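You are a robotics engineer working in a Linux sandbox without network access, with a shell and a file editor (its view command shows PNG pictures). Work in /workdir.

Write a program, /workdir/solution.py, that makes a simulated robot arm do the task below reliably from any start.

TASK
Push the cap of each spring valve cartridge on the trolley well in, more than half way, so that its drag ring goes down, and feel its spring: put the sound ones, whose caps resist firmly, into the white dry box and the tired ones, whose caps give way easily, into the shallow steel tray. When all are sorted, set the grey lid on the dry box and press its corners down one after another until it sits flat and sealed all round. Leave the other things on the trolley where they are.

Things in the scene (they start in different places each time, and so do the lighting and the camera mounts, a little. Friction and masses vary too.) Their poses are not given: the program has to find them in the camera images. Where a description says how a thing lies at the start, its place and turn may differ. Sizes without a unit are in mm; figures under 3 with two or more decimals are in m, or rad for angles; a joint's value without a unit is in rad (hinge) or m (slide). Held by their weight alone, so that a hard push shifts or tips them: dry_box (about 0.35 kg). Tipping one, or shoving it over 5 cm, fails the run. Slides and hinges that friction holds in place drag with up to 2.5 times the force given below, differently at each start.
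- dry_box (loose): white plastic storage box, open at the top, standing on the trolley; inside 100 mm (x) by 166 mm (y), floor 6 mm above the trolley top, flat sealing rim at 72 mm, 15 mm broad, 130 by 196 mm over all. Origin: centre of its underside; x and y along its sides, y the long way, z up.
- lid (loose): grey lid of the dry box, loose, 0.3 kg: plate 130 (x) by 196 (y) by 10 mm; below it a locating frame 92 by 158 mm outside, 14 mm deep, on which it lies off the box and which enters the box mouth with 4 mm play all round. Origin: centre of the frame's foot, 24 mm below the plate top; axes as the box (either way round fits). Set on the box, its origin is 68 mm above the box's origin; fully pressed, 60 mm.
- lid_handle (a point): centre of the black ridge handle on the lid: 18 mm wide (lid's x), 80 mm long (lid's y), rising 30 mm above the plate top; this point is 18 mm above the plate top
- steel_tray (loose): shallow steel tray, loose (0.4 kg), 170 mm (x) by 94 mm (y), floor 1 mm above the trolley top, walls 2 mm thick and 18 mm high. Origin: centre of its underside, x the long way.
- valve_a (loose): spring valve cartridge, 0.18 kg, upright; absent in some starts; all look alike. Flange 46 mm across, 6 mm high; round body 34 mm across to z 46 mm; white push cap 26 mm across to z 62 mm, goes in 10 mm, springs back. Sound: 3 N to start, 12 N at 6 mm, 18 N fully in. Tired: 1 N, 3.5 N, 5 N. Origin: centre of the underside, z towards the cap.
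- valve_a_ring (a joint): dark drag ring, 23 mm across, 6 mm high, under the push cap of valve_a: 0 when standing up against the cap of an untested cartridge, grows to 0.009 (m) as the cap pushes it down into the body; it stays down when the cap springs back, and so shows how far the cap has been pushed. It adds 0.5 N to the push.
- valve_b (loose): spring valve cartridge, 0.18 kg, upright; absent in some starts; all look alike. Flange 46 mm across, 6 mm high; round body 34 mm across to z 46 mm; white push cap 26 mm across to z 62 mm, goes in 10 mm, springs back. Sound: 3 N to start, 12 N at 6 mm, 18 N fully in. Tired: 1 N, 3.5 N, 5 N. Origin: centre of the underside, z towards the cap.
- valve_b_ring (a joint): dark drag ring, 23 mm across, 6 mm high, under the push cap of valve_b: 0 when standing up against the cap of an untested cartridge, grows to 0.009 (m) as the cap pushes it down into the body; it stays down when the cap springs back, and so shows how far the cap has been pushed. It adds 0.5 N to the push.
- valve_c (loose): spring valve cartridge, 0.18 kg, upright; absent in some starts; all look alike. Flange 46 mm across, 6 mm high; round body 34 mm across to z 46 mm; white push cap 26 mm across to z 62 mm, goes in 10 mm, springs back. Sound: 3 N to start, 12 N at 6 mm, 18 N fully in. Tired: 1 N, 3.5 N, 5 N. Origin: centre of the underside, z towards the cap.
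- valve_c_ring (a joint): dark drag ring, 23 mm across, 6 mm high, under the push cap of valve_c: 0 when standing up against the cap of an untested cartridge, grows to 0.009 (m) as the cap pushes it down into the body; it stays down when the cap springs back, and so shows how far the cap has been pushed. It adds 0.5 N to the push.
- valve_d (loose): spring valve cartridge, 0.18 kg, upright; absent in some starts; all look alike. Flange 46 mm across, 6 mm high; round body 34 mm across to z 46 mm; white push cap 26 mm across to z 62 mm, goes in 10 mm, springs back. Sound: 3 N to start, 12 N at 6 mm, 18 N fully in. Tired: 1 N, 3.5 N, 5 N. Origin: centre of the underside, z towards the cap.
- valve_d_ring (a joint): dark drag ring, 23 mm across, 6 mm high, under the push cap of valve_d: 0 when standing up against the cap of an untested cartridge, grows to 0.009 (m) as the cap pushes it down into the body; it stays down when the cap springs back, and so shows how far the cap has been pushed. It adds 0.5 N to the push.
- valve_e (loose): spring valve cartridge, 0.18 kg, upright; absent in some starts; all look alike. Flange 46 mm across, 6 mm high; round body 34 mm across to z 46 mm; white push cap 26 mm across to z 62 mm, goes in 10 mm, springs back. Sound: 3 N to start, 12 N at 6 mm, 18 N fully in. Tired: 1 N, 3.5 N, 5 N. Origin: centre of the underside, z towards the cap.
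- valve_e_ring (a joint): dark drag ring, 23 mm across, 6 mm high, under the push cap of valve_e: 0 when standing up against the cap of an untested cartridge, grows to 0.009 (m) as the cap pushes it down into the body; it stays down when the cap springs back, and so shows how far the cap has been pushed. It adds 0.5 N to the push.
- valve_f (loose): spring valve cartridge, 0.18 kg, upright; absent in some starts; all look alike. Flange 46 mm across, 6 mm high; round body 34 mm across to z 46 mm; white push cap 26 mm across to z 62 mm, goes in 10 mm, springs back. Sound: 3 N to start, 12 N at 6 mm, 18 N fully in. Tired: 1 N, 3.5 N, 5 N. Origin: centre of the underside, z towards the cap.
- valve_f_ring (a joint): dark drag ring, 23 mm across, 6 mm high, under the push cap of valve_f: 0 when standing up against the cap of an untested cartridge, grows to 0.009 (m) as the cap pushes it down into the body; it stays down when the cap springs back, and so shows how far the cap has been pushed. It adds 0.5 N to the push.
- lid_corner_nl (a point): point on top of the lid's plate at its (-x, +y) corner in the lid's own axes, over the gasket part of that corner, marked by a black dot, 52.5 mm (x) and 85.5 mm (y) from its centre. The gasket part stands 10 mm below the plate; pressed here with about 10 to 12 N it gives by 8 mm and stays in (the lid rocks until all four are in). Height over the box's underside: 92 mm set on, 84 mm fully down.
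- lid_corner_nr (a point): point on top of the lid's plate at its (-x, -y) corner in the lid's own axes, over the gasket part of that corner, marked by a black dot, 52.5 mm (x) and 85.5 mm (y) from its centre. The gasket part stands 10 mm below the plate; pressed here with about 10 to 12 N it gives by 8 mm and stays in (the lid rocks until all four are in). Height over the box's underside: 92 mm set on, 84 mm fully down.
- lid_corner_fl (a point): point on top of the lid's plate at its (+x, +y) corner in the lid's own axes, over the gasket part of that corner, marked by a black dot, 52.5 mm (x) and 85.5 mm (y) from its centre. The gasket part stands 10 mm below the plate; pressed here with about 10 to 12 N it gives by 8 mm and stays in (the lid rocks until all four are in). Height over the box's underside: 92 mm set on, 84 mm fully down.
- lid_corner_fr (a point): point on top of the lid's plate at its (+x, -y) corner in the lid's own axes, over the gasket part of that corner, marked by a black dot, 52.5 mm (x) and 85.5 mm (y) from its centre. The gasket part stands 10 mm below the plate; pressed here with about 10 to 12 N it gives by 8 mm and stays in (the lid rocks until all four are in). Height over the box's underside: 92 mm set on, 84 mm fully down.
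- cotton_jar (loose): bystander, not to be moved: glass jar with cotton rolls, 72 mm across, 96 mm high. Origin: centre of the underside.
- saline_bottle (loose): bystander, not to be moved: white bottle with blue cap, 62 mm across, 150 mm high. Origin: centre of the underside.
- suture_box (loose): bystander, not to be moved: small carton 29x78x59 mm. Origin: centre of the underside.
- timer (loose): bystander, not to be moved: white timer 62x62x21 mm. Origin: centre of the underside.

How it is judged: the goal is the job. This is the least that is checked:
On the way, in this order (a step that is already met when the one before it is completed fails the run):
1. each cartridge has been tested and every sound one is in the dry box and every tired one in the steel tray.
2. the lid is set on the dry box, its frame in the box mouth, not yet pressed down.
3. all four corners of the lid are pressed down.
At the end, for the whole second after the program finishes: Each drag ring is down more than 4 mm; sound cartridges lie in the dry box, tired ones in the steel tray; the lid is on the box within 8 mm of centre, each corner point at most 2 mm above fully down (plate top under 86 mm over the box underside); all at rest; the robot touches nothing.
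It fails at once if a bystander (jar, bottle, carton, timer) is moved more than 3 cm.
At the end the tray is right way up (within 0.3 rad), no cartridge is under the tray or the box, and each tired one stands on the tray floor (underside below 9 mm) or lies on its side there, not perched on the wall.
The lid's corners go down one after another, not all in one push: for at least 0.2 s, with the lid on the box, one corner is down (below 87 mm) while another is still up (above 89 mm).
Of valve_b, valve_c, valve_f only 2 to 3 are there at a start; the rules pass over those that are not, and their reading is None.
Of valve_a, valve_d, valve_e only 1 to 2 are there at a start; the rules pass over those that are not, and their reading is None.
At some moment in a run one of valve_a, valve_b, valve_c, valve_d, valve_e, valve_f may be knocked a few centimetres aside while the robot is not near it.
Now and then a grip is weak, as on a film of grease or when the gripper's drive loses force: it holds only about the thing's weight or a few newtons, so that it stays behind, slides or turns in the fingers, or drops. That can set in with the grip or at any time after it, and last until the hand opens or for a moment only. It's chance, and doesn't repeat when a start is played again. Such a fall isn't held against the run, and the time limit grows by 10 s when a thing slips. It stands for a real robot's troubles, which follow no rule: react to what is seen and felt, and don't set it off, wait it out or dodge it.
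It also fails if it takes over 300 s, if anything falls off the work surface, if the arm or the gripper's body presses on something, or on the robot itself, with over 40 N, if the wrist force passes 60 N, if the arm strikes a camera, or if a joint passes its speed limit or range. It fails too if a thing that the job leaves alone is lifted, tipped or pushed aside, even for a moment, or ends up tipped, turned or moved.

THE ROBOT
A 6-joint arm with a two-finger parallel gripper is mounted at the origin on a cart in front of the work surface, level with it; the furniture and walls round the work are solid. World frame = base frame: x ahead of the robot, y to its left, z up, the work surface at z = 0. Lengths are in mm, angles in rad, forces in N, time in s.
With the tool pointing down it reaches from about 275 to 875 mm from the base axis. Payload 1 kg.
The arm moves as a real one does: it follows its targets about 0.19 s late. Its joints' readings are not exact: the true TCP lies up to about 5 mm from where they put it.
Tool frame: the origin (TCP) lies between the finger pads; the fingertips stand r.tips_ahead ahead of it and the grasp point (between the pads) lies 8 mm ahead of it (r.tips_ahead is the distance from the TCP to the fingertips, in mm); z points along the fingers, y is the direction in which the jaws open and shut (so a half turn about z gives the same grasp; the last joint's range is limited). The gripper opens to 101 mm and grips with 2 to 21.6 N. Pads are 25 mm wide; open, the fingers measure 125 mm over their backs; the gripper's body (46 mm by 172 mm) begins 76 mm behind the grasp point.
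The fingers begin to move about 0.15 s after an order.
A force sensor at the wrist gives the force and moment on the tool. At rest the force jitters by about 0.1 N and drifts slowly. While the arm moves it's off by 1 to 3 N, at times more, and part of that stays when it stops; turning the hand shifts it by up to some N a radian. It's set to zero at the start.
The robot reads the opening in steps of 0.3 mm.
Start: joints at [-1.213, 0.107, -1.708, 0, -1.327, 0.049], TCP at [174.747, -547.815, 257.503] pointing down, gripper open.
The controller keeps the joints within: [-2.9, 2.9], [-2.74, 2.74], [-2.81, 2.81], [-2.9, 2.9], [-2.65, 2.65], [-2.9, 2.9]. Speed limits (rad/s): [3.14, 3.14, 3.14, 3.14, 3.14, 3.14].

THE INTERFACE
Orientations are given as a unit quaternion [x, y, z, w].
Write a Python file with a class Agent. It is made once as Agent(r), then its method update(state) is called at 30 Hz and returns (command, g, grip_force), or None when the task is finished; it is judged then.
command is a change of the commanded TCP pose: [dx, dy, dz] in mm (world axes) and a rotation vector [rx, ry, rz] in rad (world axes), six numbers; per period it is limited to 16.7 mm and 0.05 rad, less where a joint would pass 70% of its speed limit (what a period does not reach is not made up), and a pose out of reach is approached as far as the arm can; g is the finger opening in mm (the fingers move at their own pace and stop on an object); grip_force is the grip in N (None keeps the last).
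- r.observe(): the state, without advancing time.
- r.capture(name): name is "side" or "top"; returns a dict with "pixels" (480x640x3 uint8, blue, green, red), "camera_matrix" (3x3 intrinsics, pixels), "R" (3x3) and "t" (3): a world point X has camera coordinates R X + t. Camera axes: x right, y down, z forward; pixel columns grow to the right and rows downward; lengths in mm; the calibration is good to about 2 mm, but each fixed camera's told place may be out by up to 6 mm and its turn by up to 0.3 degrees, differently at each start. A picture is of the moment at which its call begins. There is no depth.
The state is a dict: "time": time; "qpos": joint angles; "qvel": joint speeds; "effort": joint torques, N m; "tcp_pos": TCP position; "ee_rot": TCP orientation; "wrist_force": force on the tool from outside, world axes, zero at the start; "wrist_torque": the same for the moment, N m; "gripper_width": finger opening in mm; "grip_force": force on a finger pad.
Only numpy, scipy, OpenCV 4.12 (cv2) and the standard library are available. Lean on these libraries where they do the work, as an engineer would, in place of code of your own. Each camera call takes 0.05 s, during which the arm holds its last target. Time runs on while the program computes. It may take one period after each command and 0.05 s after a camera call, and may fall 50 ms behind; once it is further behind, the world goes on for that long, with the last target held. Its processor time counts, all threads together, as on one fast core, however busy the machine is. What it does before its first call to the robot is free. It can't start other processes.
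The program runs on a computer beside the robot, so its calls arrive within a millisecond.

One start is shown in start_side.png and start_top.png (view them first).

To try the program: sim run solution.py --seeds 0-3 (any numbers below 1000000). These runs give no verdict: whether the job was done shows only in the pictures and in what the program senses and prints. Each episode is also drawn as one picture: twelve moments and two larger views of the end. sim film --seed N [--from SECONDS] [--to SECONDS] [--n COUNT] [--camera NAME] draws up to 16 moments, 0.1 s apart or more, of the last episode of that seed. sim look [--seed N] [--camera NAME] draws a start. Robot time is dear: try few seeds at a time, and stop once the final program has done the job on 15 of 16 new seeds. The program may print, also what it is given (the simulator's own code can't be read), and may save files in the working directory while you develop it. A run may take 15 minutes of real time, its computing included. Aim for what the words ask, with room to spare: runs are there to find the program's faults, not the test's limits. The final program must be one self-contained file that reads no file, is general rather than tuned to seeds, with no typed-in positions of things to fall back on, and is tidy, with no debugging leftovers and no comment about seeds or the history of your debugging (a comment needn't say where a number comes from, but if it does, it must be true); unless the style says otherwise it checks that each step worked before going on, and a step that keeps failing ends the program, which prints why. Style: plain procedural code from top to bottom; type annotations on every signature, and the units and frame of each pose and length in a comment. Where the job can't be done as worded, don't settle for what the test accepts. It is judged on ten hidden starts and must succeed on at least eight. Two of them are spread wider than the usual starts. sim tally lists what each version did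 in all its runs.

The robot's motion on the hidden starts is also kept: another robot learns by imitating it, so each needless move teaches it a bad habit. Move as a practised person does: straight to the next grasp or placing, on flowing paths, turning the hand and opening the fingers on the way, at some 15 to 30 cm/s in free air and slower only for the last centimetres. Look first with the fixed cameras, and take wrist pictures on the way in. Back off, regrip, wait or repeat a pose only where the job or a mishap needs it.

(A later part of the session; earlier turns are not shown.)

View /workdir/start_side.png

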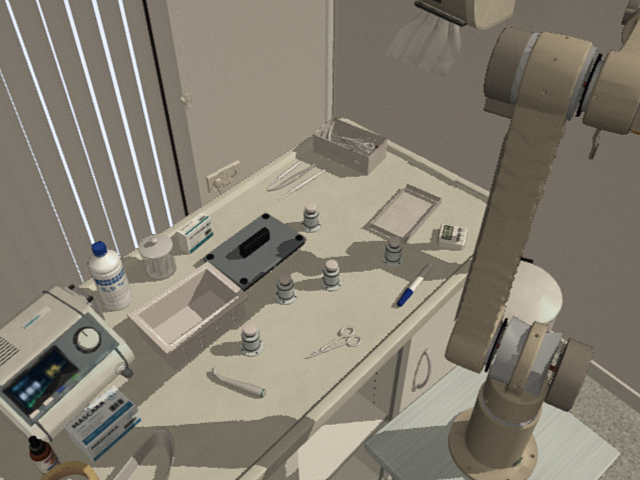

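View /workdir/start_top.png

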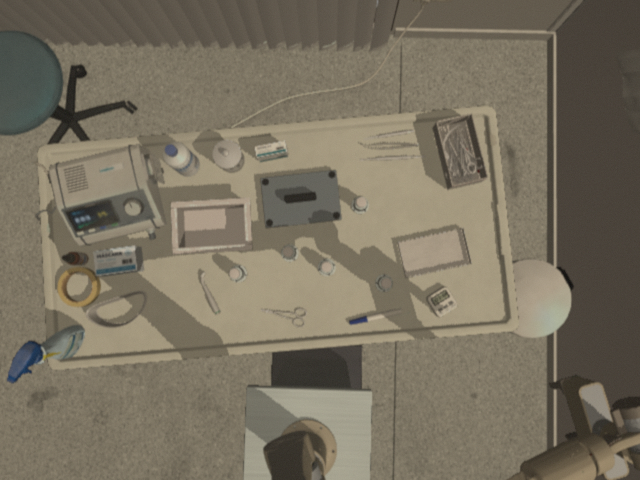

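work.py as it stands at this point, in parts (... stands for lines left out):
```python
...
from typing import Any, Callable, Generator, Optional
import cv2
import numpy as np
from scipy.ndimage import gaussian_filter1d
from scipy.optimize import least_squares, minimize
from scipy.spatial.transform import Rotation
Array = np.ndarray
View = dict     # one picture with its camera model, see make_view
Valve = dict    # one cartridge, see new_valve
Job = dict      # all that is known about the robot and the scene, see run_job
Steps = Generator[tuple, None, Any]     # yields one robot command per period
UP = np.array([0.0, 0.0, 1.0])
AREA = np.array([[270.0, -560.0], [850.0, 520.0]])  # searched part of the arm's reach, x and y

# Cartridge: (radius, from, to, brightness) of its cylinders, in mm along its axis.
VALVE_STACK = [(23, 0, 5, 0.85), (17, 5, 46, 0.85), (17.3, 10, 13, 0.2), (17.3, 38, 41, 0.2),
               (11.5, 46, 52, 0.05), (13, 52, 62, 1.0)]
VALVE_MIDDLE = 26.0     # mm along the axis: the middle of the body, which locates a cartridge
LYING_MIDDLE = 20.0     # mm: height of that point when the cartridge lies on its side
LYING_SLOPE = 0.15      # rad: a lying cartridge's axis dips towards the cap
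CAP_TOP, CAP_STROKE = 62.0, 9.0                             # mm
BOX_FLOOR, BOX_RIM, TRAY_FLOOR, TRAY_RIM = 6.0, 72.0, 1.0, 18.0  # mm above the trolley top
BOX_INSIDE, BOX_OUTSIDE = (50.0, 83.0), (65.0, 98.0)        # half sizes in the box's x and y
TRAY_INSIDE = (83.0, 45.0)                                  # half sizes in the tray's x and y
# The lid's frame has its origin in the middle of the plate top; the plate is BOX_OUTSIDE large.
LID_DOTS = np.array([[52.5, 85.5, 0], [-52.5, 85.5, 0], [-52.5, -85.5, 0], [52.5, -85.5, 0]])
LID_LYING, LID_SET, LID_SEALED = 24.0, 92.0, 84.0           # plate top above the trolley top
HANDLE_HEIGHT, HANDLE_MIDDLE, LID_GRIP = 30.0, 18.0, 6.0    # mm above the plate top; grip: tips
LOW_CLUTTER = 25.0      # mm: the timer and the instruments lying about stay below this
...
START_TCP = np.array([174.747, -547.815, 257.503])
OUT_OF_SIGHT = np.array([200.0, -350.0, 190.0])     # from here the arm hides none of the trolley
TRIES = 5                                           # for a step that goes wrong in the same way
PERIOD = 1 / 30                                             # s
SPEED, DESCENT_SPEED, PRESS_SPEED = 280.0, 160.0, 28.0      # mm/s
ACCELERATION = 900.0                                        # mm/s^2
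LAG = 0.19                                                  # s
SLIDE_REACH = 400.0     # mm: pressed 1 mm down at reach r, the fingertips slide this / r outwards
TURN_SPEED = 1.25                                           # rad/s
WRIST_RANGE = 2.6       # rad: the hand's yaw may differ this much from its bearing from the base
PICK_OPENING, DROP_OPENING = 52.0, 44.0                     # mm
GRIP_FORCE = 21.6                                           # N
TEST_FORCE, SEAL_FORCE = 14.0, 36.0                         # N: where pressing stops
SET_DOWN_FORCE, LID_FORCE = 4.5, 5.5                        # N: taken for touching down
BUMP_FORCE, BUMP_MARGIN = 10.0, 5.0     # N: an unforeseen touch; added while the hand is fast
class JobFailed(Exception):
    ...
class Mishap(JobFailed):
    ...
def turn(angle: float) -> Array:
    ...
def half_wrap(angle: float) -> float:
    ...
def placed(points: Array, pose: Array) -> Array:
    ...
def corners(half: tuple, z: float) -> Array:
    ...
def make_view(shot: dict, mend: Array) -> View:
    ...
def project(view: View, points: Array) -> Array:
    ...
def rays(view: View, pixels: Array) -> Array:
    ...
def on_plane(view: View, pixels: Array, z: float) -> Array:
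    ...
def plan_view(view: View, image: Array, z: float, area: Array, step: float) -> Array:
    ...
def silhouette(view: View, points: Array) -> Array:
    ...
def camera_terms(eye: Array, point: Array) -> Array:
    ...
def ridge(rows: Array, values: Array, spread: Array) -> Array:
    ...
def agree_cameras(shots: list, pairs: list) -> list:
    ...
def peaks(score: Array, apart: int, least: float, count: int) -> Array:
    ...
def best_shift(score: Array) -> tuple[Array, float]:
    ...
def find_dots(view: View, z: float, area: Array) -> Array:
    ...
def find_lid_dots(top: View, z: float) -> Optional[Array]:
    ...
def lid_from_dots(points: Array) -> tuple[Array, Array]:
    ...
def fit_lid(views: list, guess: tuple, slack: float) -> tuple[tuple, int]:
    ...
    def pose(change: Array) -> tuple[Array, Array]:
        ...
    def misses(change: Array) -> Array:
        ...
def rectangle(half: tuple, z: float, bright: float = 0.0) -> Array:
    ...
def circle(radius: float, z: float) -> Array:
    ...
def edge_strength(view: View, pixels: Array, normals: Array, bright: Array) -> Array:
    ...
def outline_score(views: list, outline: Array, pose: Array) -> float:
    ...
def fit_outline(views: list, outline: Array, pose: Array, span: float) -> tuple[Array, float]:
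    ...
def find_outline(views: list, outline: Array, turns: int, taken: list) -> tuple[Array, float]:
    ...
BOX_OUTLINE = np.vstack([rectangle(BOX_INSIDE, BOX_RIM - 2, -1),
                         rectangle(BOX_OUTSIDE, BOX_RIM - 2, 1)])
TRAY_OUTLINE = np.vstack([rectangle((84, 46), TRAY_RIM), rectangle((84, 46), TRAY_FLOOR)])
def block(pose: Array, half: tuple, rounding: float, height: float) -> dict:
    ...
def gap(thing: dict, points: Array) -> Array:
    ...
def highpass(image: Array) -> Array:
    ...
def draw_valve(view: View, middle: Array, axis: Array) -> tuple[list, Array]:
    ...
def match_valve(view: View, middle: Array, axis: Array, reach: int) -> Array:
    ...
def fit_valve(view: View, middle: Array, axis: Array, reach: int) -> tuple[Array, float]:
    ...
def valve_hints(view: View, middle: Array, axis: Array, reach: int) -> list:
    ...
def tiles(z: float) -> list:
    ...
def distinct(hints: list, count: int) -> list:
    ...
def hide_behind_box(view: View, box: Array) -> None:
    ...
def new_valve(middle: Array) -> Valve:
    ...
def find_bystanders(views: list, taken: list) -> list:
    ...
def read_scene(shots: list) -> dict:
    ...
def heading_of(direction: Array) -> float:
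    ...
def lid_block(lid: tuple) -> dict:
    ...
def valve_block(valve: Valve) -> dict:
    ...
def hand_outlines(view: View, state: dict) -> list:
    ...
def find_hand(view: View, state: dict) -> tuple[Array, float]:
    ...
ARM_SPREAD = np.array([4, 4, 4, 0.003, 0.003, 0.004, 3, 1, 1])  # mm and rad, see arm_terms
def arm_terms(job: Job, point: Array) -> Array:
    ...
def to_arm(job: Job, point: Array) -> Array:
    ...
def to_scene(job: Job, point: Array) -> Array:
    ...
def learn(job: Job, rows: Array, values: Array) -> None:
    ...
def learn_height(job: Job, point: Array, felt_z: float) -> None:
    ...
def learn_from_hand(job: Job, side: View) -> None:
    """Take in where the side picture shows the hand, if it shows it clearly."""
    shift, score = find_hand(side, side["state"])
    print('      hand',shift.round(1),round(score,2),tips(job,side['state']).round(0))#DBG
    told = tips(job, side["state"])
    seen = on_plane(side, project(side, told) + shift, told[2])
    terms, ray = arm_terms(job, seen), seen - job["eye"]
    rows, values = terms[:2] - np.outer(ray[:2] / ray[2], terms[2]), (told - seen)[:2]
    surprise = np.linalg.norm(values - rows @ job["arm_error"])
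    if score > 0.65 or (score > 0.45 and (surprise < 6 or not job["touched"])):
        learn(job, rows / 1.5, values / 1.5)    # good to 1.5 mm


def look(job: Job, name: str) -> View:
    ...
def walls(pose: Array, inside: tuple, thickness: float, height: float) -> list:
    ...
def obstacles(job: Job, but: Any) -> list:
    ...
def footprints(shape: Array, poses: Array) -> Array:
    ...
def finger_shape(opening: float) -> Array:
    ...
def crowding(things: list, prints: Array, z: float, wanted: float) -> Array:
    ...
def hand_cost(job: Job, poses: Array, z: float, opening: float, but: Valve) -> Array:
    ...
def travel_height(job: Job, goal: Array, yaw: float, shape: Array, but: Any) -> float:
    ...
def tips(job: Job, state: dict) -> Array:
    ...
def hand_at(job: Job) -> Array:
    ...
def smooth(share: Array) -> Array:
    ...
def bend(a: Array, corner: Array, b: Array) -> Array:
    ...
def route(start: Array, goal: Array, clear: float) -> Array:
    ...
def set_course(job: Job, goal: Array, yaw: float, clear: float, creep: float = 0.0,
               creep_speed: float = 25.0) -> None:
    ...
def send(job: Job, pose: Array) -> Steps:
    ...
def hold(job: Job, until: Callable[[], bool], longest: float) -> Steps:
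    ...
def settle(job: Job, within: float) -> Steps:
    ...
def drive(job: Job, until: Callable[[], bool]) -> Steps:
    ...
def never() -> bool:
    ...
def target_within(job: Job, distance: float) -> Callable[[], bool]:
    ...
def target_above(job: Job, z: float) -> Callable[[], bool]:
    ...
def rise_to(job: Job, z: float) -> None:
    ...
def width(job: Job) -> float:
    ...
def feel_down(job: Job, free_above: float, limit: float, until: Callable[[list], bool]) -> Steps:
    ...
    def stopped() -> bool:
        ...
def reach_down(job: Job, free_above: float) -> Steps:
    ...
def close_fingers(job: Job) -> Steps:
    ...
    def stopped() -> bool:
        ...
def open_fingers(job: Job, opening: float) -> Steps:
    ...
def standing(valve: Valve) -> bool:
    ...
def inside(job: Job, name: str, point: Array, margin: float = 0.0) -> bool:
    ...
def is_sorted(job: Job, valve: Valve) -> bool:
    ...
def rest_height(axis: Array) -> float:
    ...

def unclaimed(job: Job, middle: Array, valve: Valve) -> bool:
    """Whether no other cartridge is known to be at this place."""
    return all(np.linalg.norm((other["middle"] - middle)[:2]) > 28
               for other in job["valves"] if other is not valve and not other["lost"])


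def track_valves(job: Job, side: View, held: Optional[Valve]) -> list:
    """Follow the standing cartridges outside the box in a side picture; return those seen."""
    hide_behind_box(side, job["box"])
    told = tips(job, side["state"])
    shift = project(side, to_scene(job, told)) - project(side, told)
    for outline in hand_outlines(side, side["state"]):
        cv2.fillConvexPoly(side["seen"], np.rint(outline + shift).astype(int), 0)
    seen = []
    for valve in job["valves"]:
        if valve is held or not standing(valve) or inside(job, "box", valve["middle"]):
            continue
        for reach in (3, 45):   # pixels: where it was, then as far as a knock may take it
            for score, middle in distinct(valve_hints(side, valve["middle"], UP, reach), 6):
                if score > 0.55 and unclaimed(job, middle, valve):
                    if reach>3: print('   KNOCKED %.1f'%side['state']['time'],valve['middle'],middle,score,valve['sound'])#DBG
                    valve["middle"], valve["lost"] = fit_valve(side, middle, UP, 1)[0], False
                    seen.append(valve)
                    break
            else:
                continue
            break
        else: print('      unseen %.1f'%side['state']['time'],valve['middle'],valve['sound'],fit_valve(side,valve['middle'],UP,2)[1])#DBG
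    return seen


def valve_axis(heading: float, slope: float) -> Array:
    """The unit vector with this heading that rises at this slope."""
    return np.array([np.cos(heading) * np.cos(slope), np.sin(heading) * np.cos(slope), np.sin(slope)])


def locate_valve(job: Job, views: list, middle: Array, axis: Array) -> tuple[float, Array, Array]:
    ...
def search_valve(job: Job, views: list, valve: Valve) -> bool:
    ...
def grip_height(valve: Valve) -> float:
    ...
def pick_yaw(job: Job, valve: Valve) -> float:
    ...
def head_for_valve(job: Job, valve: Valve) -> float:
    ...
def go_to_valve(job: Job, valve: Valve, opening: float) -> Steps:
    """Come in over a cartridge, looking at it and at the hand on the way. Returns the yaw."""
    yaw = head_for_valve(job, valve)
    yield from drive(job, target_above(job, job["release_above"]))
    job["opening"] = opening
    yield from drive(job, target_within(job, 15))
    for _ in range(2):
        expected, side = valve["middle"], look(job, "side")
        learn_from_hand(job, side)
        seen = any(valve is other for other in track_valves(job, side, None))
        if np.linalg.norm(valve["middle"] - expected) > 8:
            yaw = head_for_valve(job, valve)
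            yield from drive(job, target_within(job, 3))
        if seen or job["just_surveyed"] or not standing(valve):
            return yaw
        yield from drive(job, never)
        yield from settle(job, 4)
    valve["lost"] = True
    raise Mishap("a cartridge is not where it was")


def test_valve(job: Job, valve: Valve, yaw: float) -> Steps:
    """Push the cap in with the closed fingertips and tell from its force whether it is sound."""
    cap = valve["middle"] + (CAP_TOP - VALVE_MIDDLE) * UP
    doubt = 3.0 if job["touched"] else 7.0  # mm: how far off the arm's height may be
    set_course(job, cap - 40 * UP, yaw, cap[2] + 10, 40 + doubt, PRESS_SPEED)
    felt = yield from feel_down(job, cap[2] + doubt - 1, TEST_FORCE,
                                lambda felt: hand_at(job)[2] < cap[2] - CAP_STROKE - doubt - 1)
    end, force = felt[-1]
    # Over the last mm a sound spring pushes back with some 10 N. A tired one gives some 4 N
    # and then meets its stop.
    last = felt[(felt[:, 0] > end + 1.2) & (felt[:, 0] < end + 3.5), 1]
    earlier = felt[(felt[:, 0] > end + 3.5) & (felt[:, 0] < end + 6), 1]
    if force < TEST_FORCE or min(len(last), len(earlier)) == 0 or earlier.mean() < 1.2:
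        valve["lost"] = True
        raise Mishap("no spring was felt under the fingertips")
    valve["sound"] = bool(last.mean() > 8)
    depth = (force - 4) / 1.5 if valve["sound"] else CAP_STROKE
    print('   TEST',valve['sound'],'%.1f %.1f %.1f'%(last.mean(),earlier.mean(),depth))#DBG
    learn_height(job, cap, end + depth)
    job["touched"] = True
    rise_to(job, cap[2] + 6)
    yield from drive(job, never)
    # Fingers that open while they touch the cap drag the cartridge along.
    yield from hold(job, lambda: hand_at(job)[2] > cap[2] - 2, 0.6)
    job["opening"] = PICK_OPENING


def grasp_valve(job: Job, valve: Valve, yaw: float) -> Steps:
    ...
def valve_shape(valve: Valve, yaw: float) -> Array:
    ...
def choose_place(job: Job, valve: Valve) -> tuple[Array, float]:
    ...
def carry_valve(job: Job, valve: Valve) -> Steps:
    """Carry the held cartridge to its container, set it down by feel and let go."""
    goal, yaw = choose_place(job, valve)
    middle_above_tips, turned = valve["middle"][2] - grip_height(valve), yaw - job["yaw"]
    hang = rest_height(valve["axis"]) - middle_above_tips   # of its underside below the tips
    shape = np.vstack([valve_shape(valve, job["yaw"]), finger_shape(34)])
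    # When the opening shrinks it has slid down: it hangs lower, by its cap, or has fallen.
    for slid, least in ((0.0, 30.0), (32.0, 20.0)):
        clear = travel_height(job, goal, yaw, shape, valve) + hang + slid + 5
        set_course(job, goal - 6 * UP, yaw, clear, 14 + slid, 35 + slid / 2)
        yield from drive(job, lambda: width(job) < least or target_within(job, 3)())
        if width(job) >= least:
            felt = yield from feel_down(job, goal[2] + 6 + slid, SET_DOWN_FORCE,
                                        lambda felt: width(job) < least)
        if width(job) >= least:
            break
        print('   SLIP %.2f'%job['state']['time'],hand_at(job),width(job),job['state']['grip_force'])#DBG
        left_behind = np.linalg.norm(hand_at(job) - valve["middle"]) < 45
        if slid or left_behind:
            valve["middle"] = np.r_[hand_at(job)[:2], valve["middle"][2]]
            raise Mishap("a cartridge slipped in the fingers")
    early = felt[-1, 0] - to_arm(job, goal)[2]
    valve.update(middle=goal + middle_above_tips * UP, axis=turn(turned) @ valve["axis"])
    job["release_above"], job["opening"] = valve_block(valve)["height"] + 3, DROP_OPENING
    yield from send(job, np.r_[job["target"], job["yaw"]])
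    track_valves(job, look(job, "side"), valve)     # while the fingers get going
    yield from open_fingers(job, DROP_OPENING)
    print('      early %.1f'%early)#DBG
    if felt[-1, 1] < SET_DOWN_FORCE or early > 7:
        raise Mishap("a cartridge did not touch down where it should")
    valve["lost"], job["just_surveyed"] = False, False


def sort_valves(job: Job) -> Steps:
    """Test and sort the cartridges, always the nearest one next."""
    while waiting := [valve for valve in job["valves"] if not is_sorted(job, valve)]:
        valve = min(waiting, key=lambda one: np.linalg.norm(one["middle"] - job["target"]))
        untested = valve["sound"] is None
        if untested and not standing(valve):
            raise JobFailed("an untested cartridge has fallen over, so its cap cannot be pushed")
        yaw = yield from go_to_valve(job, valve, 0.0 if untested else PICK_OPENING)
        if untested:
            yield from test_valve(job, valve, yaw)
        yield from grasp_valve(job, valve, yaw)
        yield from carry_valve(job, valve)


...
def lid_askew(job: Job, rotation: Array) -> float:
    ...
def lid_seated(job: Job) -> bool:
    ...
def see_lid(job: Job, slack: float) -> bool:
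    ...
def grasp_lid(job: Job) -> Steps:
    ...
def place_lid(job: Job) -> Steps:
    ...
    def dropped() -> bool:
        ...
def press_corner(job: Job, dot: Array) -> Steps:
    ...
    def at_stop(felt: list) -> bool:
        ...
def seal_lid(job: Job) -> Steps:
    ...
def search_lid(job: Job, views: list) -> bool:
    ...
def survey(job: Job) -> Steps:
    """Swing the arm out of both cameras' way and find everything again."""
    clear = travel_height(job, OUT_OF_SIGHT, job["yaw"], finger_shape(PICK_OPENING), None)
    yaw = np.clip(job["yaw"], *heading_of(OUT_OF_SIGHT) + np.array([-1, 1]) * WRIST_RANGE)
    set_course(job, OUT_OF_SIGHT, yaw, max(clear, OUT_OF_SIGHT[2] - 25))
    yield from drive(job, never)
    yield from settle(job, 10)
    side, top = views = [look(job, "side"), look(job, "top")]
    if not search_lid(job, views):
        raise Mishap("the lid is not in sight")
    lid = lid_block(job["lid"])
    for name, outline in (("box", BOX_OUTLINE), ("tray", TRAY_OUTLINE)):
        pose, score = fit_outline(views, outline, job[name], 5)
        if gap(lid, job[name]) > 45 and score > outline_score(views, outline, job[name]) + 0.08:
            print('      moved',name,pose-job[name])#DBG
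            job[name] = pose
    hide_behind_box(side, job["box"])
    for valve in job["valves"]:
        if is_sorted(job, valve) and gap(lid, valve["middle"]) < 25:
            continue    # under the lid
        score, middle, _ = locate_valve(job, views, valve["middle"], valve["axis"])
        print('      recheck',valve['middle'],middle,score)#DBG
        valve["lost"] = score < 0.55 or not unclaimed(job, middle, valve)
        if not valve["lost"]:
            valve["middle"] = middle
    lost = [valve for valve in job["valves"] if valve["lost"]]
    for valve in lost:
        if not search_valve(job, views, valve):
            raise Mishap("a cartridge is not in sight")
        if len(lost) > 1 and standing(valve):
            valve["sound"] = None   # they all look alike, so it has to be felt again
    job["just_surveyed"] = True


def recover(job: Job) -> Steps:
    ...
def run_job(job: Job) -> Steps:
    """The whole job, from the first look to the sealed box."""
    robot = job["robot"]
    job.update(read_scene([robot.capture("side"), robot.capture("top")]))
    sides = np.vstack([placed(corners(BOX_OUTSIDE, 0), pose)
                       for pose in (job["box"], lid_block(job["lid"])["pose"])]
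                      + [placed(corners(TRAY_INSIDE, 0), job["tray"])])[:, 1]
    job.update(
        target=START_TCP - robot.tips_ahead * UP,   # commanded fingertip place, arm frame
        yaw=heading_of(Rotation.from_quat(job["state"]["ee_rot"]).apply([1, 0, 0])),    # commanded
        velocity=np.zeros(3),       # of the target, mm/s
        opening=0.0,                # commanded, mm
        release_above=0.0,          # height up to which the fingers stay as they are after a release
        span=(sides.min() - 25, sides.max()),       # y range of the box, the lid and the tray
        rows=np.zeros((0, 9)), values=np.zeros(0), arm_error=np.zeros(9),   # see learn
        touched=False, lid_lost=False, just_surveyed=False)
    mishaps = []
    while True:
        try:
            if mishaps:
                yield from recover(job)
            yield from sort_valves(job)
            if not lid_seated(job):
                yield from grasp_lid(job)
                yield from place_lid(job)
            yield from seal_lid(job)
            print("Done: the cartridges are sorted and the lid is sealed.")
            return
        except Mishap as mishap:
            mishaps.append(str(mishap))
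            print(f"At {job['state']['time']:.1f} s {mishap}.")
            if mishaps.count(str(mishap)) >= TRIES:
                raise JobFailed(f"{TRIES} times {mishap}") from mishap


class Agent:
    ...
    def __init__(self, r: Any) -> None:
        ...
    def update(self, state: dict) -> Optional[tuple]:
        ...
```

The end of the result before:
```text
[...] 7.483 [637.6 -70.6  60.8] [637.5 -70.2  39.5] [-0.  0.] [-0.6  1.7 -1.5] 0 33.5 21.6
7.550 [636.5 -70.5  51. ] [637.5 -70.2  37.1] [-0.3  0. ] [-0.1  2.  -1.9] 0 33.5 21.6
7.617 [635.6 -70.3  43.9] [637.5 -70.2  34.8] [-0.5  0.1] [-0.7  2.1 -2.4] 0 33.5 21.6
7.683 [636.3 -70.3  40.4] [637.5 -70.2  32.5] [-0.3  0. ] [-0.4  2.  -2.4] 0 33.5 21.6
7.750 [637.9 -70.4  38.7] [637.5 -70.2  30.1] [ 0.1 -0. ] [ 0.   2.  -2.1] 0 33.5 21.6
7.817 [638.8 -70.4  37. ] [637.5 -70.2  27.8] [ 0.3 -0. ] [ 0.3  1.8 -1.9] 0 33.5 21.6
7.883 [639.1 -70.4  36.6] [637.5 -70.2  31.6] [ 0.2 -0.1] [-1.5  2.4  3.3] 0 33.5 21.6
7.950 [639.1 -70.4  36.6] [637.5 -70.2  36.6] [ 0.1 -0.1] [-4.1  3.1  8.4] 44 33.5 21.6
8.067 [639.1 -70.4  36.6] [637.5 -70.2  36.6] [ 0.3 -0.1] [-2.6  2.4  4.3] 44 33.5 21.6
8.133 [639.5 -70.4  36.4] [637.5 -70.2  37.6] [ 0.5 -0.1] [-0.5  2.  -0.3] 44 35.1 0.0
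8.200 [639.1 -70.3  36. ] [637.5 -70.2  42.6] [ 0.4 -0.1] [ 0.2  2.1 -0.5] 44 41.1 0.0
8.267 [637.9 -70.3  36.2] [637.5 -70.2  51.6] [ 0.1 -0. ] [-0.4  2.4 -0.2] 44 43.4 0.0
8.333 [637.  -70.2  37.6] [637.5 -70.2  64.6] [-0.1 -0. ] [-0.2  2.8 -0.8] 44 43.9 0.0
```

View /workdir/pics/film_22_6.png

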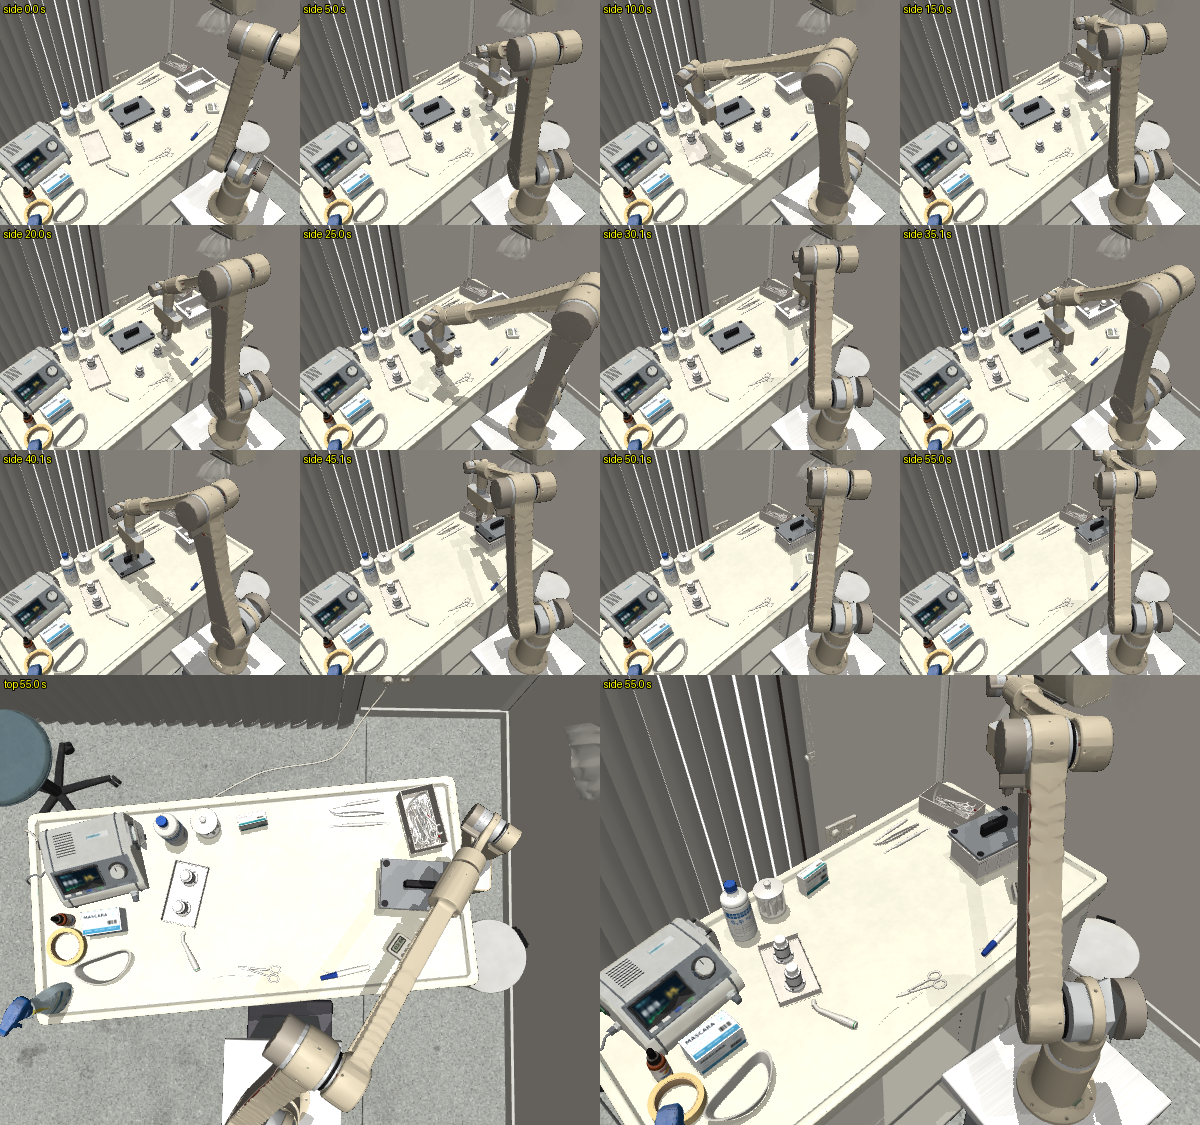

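```bash
cd /workdir; python3 - <<'E'
exec(open('ed.py').read())
span('''    for _ in range(2):
        expected, side''','def test_valve','''    expected, side = valve["middle"], look(job, "side")
    learn_from_hand(job, side)
    track_valves(job, side, None)   # if the arm hides it, the fingers will tell
    if np.linalg.norm(valve["middle"] - expected) > 8:
        yaw = head_for_valve(job, valve)
        yield from drive(job, target_within(job, 3))
    return yaw


''')
rep('''    valve["lost"], job["just_surveyed"] = False, False''','''    valve["lost"] = False''')
rep('''    job["just_surveyed"] = True
''','')
rep(", just_surveyed=False","")
rep('''or early > 7:''','''or early > (SLID_DOWN if valve["sound"] else 7):''')
rep("((0.0, 30.0), (32.0, 20.0))","((0.0, 30.0), (SLID_DOWN, 20.0))")
rep("CAP_TOP, CAP_STROKE =","SLID_DOWN = 32.0        # mm: how much lower a cartridge hangs that has slid down to its cap\nCAP_TOP, CAP_STROKE =")
rep("score > 0.65 or (score > 0.45 and (surprise < 6 or not job[\"touched\"]))","score > 0.62 or (score > 0.45 and surprise < 6)")
rep('''        valve = min(waiting, key=lambda one: np.linalg.norm(one["middle"] - job["target"]))
''','''        # The hand must be seen on the first approach, and far to the right the upper arm hides it.
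        choice = [one for one in waiting if job["touched"] or heading_of(one["middle"]) > -0.45]
        valve = min(choice or waiting, key=lambda one: np.linalg.norm(one["middle"] - job["target"]))
''')
span('def track_valves','def valve_axis','''def track_valves(job: Job, side: View, held: Optional[Valve]) -> None:
    """Follow the standing cartridges outside the box that a side picture shows."""
    hide_behind_box(side, job["box"])
    told = tips(job, side["state"])
    shift = project(side, to_scene(job, told)) - project(side, told)
    for outline in hand_outlines(side, side["state"]):
        cv2.fillConvexPoly(side["seen"], np.rint(outline + shift).astype(int), 0)
    for valve in job["valves"]:
        if valve is held or not standing(valve) or inside(job, "box", valve["middle"]):
            continue
        middle, score = fit_valve(side, valve["middle"], UP, 2)
        if score < 0.55:    # hidden, or knocked aside
            hints = [hint for hint in valve_hints(side, valve["middle"], UP, 45)
                     if unclaimed(job, hint[1], valve)]
            print('      unseen %.1f'%side['state']['time'],valve['middle'],valve['sound'],'%.2f'%score,hints[:1])#DBG
            if hints:
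                middle, score = fit_valve(side, hints[0][1], UP, 1)
                if score>=.55: print('   KNOCKED',middle-valve['middle'])#DBG
        if score >= 0.55:
            valve.update(middle=middle, lost=False)


''')
save()
E
cat > devdrop.py <<'E'
exec(open('/workdir/dev.py').read())
import json
Base=Agent
class Agent(Base):
    """opens the fingers briefly during chosen carries"""
    def __init__(s,r):
        Base.__init__(s,r); s.plan=json.load(open('/workdir/plan.json')); s.n=0; s.held=False; s.until=0; s.armed=None; s.lids=0
    def update(s,st):
        c=Base.update(s,st)
        if c is None: return c
        j=s.a.job; w=st['gripper_width']
        held=j['opening']==0 and st['grip_force']>18 and w>12
        if held and not s.held and st['time']>s.until+1.5:
            if w<26: s.lids+=1; key='lid%d'%s.lids
            else: s.n+=1; key=str(s.n)
            s.armed=s.plan.pop(key,None); s.c0=j['course']
        s.held=held or (s.held and j['opening']==0 and w>12)
        if s.armed is not None and s.held and j['course']['s'][-1]>90 and j['course']['done']>s.armed*j['course']['s'][-1]:
            s.armed=None; s.until=st['time']+0.2; s.w=w+7; print('*** DROP %.2f'%st['time'],st['tcp_pos'])
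        if st['time']<s.until: c=(c[0],s.w,c[2])
        return c
E
echo '{"1":0.45,"3":0.02,"5":0.7,"lid1":0.5}' > plan.json
sim run devdrop.py --seeds 7,8 2>&1 | grep -v '^ *v ' > out.txt; grep -v -e felt -e ' hand \[' -e learn out.txt
```

```text
seed 7: ran (68.82 s, 1.45 s of it while the program computed)
  peaks (forces smoothed over 0.04 s; joint_speed as a share of its limit): {'wrist_N': 20.4, 'joint_speed': 0.42}
  printed:
    box 0.5619013393026712 tray 0.6953941834486196
       TEST True 10.8 7.2 6.7
          closed 5.86 33.528000000000006 21.601628959178925
          place [  0. -53.   0.] -0.04 cost -0.8
    *** DROP 6.76 [456.01 -40.34 154.67]
       SLIP 7.22 [ 522.57 -146.96  136.39] 29.464000000000002 0.0
       SLIP 7.33 [ 537.6  -170.54  133.58] 15.747999999999998 0.0
    At 7.3 s a cartridge slipped in the fingers.
          unseen 7.7 [ 537.6  -170.54   26.  ] True 0.23 [(np.float32(0.7358187), array([ 494.78, -106.03,   26.  ]))]
       KNOCKED [-41.9   64.34   0.  ]
          closed 9.36 33.528000000000006 21.602220833301544
          place [  0. -53.   0.] -0.00 cost -1.2
          early 1.3
       TEST True 10.9 7.8 6.8
          closed 15.16 33.528000000000006 21.593619883060455
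          place [ 0. 53.  0.] 0.00 cost -0.9
    *** DROP 15.26 [ 606.69 -102.77   46.33]
       SLIP 15.72 [ 606.87 -100.96   93.2 ] 29.464000000000002 0.0
       SLIP 15.82 [ 606.89 -102.74  113.05] 15.747999999999998 0.0
    At 15.8 s a cartridge slipped in the fingers.
          closed 17.66 33.528000000000006 21.60143405199051
          place [ 0. 53.  0.] 0.00 cost -0.9
          early 1.2
       TEST False 4.7 3.5 9.0
          closed 24.02 33.528000000000006 21.600139439105988
          place [42.  0.  0.] 0.00 cost -0.4
    *** DROP 25.43 [547.05 -93.91 158.42]
       SLIP 25.89 [600.49  -7.98 107.54] 29.464000000000002 0.0
       SLIP 25.99 [602.49  -6.33  92.56] 15.747999999999998 0.0
    At 26.0 s a cartridge slipped in the fingers.
          unseen 26.7 [602.49  -6.33  26.  ] False 0.12 [(np.float32(0.4467517), array([591.3 , -27.96,  26.  ]))]
          search lid 8 (array([509.2 , 279.09,  23.68]), array([-0., -0.,  1.]))
          recheck [416.24 167.1   26.  ] [416.16 167.04  26.  ] 0.864073246717453
          recheck [ 553.09 -315.76   32.  ] [ 554.81 -314.14   32.  ] 0.7872154116630554
          recheck [ 561.2  -210.07   32.  ] [ 562.5  -209.09   32.  ] 0.7766724824905396
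          recheck [499.19  68.8   26.  ] [498.79  69.09  26.  ] 0.7825415730476379
          recheck [602.49  -6.33  26.  ] [598.77   4.09  26.  ] -0.8275520672604526
          cand 0.7572746276855469 [589.09 -26.69  26.  ] [0. 0. 1.]
          cand 0.34881911380184155 [734.02 141.67  26.  ] [0. 0. 1.]
          cand 0.30897954423146656 [ 515.21 -176.79   26.  ] [0. 0. 1.]
       TEST True 10.6 6.9 6.7
          closed 34.38 33.528000000000006 21.598092913627625
          place [9. 0. 0.] 0.00 cost 4.2
          early 1.2
          unseen 39.4 [591.05 -27.71  26.  ] False 0.01 [(np.float32(0.41411573), array([548.43,  37.41,  26.  ]))]
       TEST False 4.7 3.8 9.0
          closed 42.02 33.528000000000006 21.60097986459732
          place [-42.   0.   0.] 0.00 cost -0.3
          early 2.5
          closed 47.25 18.034 21.590221524238586
    *** DROP 48.62 [525.62 101.62 164.99]
       SLIP lid 49.15 [538.94 -45.21 146.14] 9.652 0.0
    At 49.1 s the lid slipped out of the fingers.
       LID 0 [  89.2 -536.8] -0.599 [23.8 23.5 23.6 23.8]
          search lid 8 (array([521.94,  29.48,  54.9 ]), array([-0.41,  0.07,  0.91]))
          recheck [688.49 -11.75  27.  ] [688.25 -11.22  26.  ] 0.8153989017009735
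          recheck [ 554.81 -314.14   32.  ] [ 554.54 -314.34   32.  ] 0.8458017706871033
          recheck [ 562.5  -209.09   32.  ] [ 562.89 -209.22   32.  ] 0.8598547577857971
          recheck [ 548.17 -262.23   32.  ] [ 536.95 -267.7    32.  ] 0.24394769966602325
          cand 0.86334228515625 [ 530.37 -270.58   32.  ] [0. 0. 1.]
          cand 0.31181379560569555 [ 515.07 -176.75   26.  ] [0. 0. 1.]
          cand 0.2526973821222782 [ 263.99 -222.18   26.17] [ 0.    0.9  -0.43]
          unseen 54.0 [590.97 -27.65  26.  ] False 0.13 [(np.float32(0.4055219), array([651.22,   9.46,  26.  ]))]
          closed 54.98 23.114 20.27292191696688
       HELD 6 [  0.    1.8 -10.6] [ 3.6 13.7] 0.073
       LID 6 [-2.7  0.9] 0.009 [91.9 91.8 91.5 91.7]
       CORNER 1.4 19.4
       CORNER 1.3 14.8
       CORNER 1.1 19.1
       CORNER 0.2 14.2
       LID 5 [-2.4  0.5] 0.009 [84.2 84.2 84.  84. ]
    Done: the cartridges are sorted and the lid is sealed.
    LOG f49bd
seed 8: ran (72.41 s, 9.39 s of it while the program computed)
  peaks (forces smoothed over 0.04 s; joint_speed as a share of its limit): {'wrist_N': 17.53, 'joint_speed': 0.59}
  printed:
    box 0.6064166393551026 tray 0.722440587028325
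       TEST False 4.8 3.6 9.0
          closed 5.38 33.528000000000006 21.600219011306763
          place [-42.   0.   0.] 0.00 cost -0.1
    *** DROP 6.52 [446.92 -72.59 148.49]
       SLIP 6.98 [472.43  48.77 128.69] 29.464000000000002 0.0
       SLIP 7.08 [478.66  75.93 128.75] 15.747999999999998 0.0
    At 7.1 s a cartridge slipped in the fingers.
          unseen 7.5 [478.66  75.93  26.  ] False 0.09 [(np.float32(0.39808294), array([483.83, -35.69,  26.  ]))]
          search lid 8 (array([ 552.36, -301.31,   23.86]), array([0., 0., 1.]))
          recheck [514.2  -59.31  26.  ] [514.14 -58.88  26.  ] 0.8139178454875946
          recheck [496.05  81.92  26.  ] [495.89  81.08  26.  ] 0.7898513078689575
          recheck [416.28  89.18  26.  ] [416.44  88.91  26.  ] 0.8177836239337921
          recheck [478.66  75.93  26.  ] [467.46  64.94  26.  ] -0.5774658079661719
          recheck [ 477.66 -150.78   26.  ] [ 477.47 -150.66   26.  ] 0.8237390518188477
          cand 0.5681201815605164 [608.15 -19.87  26.  ] [-0.99 -0.07 -0.15]
          cand 0.5647505223751068 [398.35  -2.07  20.  ] [-0.99  0.   -0.15]
          cand 0.5755922794342041 [612.03 -69.71  26.  ] [-0.99 -0.07 -0.15]
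          cand 0.39591822773218155 [754.86  93.22  40.25] [0. 0. 1.]
          cand 0.3185689745619994 [344.08 240.89  37.83] [0. 0. 1.]
          cand 0.4152405791635565 [398.86 281.18  37.7 ] [ 0.38 -0.91 -0.15]
          cand 0.4565209150314331 [ 551.85 -322.11   81.65] [-0.84  0.52 -0.15]
          cand 0.34516456723213196 [ 568.38 -283.78   50.1 ] [0. 0. 1.]
          cand 0.3223724240128233 [ 685.05 -361.07   26.  ] [0. 0. 1.]
       TEST True 11.1 7.8 7.0
          closed 15.32 33.528000000000006 21.600172519683838
          place [ 0. 53.  0.] -0.05 cost -0.8
          early 1.2
          closed 20.86 0.508 0.0
    At 20.9 s the fingers missed a cartridge.
          search lid 8 (array([ 552.38, -301.32,   23.85]), array([0., 0., 1.]))
          recheck [514.13 -59.03  26.  ] [514.21 -58.86  26.  ] 0.8163065016269684
          recheck [495.82  81.46  26.  ] [496.    81.17  26.  ] 0.7994831204414368
          recheck [417.59  94.44  26.  ] [418.12  94.42  26.  ] 0.8163464069366455
          recheck [612.03 -69.71  26.  ] [610.61 -69.6   20.  ] 0.13526995193894426
          recheck [643.13  11.46  32.  ] [643.54   9.14  32.  ] 0.811613142490387
          cand 0.39525236934423447 [754.99  93.15  39.86] [0. 0. 1.]
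          cand 0.38127216696739197 [ 682.94 -148.29   29.56] [-0.15  0.96 -0.22]
          cand 0.4160084128379822 [609.85 -98.42  36.  ] [-0.94 -0.29 -0.15]
          cand 0.4623391330242157 [512.66 251.59  55.66] [ 0.31 -0.94 -0.15]
          cand 0.4515408128499985 [469.39 245.52  51.25] [ 0.31 -0.94 -0.15]
          cand 0.441861093044281 [540.57 256.35  56.37] [ 0.31 -0.94 -0.15]
          cand 0.3450775859473856 [ 684.99 -360.89   26.  ] [0. 0. 1.]
          cand 0.32032277176162804 [344.09 240.9   37.76] [0. 0. 1.]
          cand 0.2836929639846251 [752.08 340.35  49.34] [0. 0. 1.]
    At 24.1 s a cartridge is not in sight.
          search lid 8 (array([ 552.37, -301.29,   23.86]), array([0., 0., 1.]))
          recheck [514.23 -59.21  26.  ] [514.13 -58.87  26.  ] 0.8151594400405884
          recheck [495.94  81.41  26.  ] [496.01  81.16  26.  ] 0.799122542142868
          recheck [417.64  94.47  26.  ] [418.14  94.44  26.  ] 0.8198899626731873
          recheck [612.03 -69.71  26.  ] [610.61 -69.39  20.  ] 0.13739162693715956
          recheck [643.54   9.14  32.  ] [643.59   8.98  32.  ] 0.8223452568054199
          cand 0.3937539830803871 [754.89  93.18  40.04] [0. 0. 1.]
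          cand 0.37601981312036514 [ 646.46 -151.56   20.  ] [-0.08  0.99 -0.15]
          cand 0.3794619217514992 [ 683.18 -148.29   29.41] [-0.15  0.96 -0.22]
          cand 0.46174582839012146 [512.63 251.58  55.71] [ 0.31 -0.94 -0.15]
          cand 0.45379112660884857 [469.44 245.51  51.25] [ 0.31 -0.94 -0.15]
          cand 0.43943388760089874 [ 555.13 -315.17   83.14] [-0.88  0.46 -0.15]
          cand 0.35652026534080505 [ 277.67 -480.64   24.69] [ 0.98 -0.16 -0.15]
          cand 0.3269707159854338 [ 685.01 -360.8    26.  ] [0. 0. 1.]
          cand 0.3195607707160853 [344.15 240.92  37.73] [0. 0. 1.]
    At 25.8 s a cartridge is not in sight.
          search lid 8 (array([ 552.37, -301.32,   23.87]), array([0., 0., 1.]))
          recheck [514.2  -59.21  26.  ] [514.12 -58.86  26.  ] 0.8148584067821503
          recheck [495.96  81.41  26.  ] [496.05  81.16  26.  ] 0.8018854558467865
          recheck [417.66  94.48  26.  ] [418.11  94.43  26.  ] 0.8197257816791534
          recheck [612.03 -69.71  26.  ] [610.58 -69.6   20.  ] 0.13502341024142228
          recheck [643.59   8.98  32.  ] [643.64   8.96  32.  ] 0.8257027268409729
          cand 0.397504098713398 [754.91  93.17  40.07] [0. 0. 1.]
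          cand 0.3730024993419647 [ 646.79 -151.56   20.  ] [-0.08  0.99 -0.15]
          cand 0.3821061849594116 [ 682.79 -148.24   29.74] [-0.15  0.96 -0.22]
          cand 0.46338386833667755 [512.64 251.59  55.56] [ 0.31 -0.94 -0.15]
          cand 0.4526263177394867 [469.35 245.5   51.29] [ 0.31 -0.94 -0.15]
          cand 0.563033938407898 [383.53  47.87  20.  ] [-0.96 -0.23 -0.15]
          cand 0.3408951653370417 [ 685.04 -360.87   26.  ] [0. 0. 1.]
          cand 0.31738122725971357 [344.13 240.9   37.75] [0. 0. 1.]
          cand 0.28953655176329346 [752.13 340.5   49.41] [0. 0. 1.]
       TEST False 4.9 3.9 9.0
          closed 33.40 33.528000000000006 21.60051852464676
          place [-42.   0.   0.] 0.00 cost -0.5
    *** DROP 33.50 [518.06 -52.49  46.29]
       SLIP 33.97 [515.82 -59.11  90.15] 29.464000000000002 0.0
       SLIP 34.07 [515.53 -53.44 107.06] 15.747999999999998 0.0
    At 34.1 s a cartridge slipped in the fingers.
          unseen 34.5 [515.53 -53.44  26.  ] False 0.40 [(np.float32(0.61926746), array([510.02, -60.17,  26.  ]))]
       KNOCKED [-5.87 -5.03  0.  ]
          closed 35.87 33.528000000000006 21.60099685192108
          place [-42.   0.   0.] 0.00 cost -0.5
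          early 2.2
       TEST True 11.0 7.7 6.8
          closed 41.93 33.528000000000006 21.597951650619507
          place [  0. -53.   0.] -0.07 cost -0.8
    *** DROP 43.20 [596.32 -20.48 157.44]
       SLIP 43.70 [651.51 -93.19  93.06] 29.464000000000002 0.0
       SLIP 43.80 [652.99 -93.53  79.05] 15.747999999999998 0.0
    At 43.8 s a cartridge slipped in the fingers.
          search lid 8 (array([ 552.37, -301.29,   23.91]), array([0., 0., 1.]))
          recheck [506.74 189.02  27.  ] [506.51 189.2   26.  ] 0.8718396127223969
          recheck [652.99 -93.53  26.  ] [644.43 -87.31  32.  ] 0.8516016006469727
          recheck [417.59  94.43  26.  ] [418.16  94.4   26.  ] 0.8131677508354187
          recheck [383.53  47.87  20.  ] [383.57  47.91  20.  ] 0.5621978640556335
          recheck [643.64   8.96  32.  ] [643.66   8.6   32.  ] 0.8323237895965576
          closed 50.52 33.782 21.34961628529709
          place [30.  0.  0.] 0.79 cost 21.5
          early 2.6
       TEST True 10.4 7.0 6.8
          closed 56.88 33.528000000000006 21.59977912902832
          place [9. 0. 0.] 0.03 cost 11.9
          early 1.0
          closed 62.22 18.034 21.570857763290405
    *** DROP 63.08 [ 569.42 -257.12  158.45]
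       SLIP lid 63.62 [ 617.96 -126.1   145.47] 9.652 0.0
    At 63.6 s the lid slipped out of the fingers.
       LID 0 [-118.  -250.5] 0.549 [23.6 23.7 24.2 24.1]
          search lid 6 (array([ 591.73, -208.74,   58.29]), array([-0.11, -0.44,  0.89]))
          recheck [507.38 188.65  26.  ] [506.81 188.99  26.  ] 0.847260594367981
          recheck [644.43 -87.31  32.  ] [644.43 -87.36  32.  ] 0.8505629301071167
          recheck [656.78 -40.54  32.  ] [658.41 -40.36  32.  ] 0.8102757930755615
          recheck [574.78 201.49  21.  ] [577.64 199.99  20.  ] 0.400956057175634
          recheck [643.66   8.6   32.  ] [643.66   8.52  32.  ] 0.8423794507980347
          cand 0.44145019352436066 [477.61 247.84  51.45] [ 0.24 -0.96 -0.15]
          cand 0.3691747561097145 [480.89 151.27  26.  ] [0. 0. 1.]
          cand 0.31715776923465927 [344.11 240.91  37.77] [0. 0. 1.]
          cand 0.44500502943992615 [482.13 460.89  52.32] [-0.96 -0.16 -0.22]
          cand 0.3978806212544441 [754.98  93.23  39.96] [0. 0. 1.]
          cand 0.3082241117954254 [738.93 494.06  20.  ] [ 0.23 -0.96 -0.15]
          cand 0.3415823886538014 [ 685.04 -361.05   26.  ] [0. 0. 1.]
          cand 0.3275920897722244 [ 573.13 -138.48   59.64] [0. 0. 1.]
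          cand 0.41069932248204066 [ 614.73 -144.58   59.91] [0.31 0.95 0.07]
    At 66.3 s a cartridge is not in sight.
          search lid 6 (array([ 591.77, -208.75,   58.14]), array([-0.11, -0.44,  0.89]))
          recheck [507.33 188.79  26.  ] [506.75 189.02  26.  ] 0.848233163356781
          recheck [644.43 -87.36  32.  ] [644.45 -87.38  32.  ] 0.8496795892715454
          recheck [658.41 -40.36  32.  ] [658.39 -40.35  32.  ] 0.8701503872871399
          recheck [574.78 201.49  21.  ] [577.66 200.    20.  ] 0.4048909207342744
          recheck [643.66   8.52  32.  ] [643.66   8.52  32.  ] 0.8398242592811584
          cand 0.46120451390743256 [477.67 247.49  51.52] [ 0.23 -0.96 -0.15]
          cand 0.399763748049736 [605.76 266.65  54.46] [-0.   -0.99 -0.15]
          cand 0.37030672281980515 [480.95 151.34  26.  ] [0. 0. 1.]
          cand 0.43981521547296765 [482.09 462.51  54.25] [-0.93 -0.23 -0.3 ]
          cand 0.3940640091896057 [754.85  93.12  40.15] [0. 0. 1.]
          cand 0.23620083180334156 [731.51 492.27  20.  ] [ 0.31 -0.94 -0.15]
          cand 0.32028306357273184 [ 685.1  -361.07   26.  ] [0. 0. 1.]
          cand 0.40983517280997583 [ 614.64 -144.58   59.74] [0.31 0.95 0.07]
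          cand 0.21187532064816875 [ 555.03 -176.79   26.  ] [0. 0. 1.]
    At 68.0 s a cartridge is not in sight.
          search lid 6 (array([ 591.77, -208.72,   58.2 ]), array([-0.11, -0.44,  0.89]))
          recheck [507.31 188.79  26.  ] [506.72 189.01  26.  ] 0.8483823537826538
          recheck [644.45 -87.38  32.  ] [644.44 -87.35  32.  ] 0.8526360988616943
          recheck [658.39 -40.35  32.  ] [658.37 -40.36  32.  ] 0.8709388971328735
          recheck [574.78 201.49  21.  ] [577.65 200.03  20.  ] 0.4053205034614639
          recheck [643.66   8.52  32.  ] [643.67   8.52  32.  ] 0.8432603478431702
          cand 0.45525120198726654 [478.93 247.71  51.47] [ 0.23 -0.96 -0.15]
          cand 0.40350213646888733 [605.72 266.6   54.47] [-0.   -0.99 -0.15]
          cand 0.3707624450325966 [480.84 151.33  26.  ] [0. 0. 1.]
          cand 0.3953443765640259 [754.93  93.18  39.99] [0. 0. 1.]
          cand 0.22861739613971707 [734.09 494.91  20.  ] [ 0.3  -0.91 -0.3 ]
          cand 0.1076135074015333 [738.71 135.18  26.  ] [0. 0. 1.]
          cand 0.3326258723358448 [ 685.08 -361.09   26.  ] [0. 0. 1.]
          cand 0.4941476434469223 [ 620.92 -147.01   50.81] [0.23 0.97 0.  ]
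          cand 0.41261526448012475 [ 614.79 -144.62   59.7 ] [0.31 0.95 0.07]
    At 69.7 s a cartridge is not in sight.
    Stopped: 5 times a cartridge is not in sight.
    LOG fb703
seed 7 drawn, picture: /workdir/pics/film_24_7.png
seed 8 drawn, picture: /workdir/pics/film_24_8.png
2 run
```

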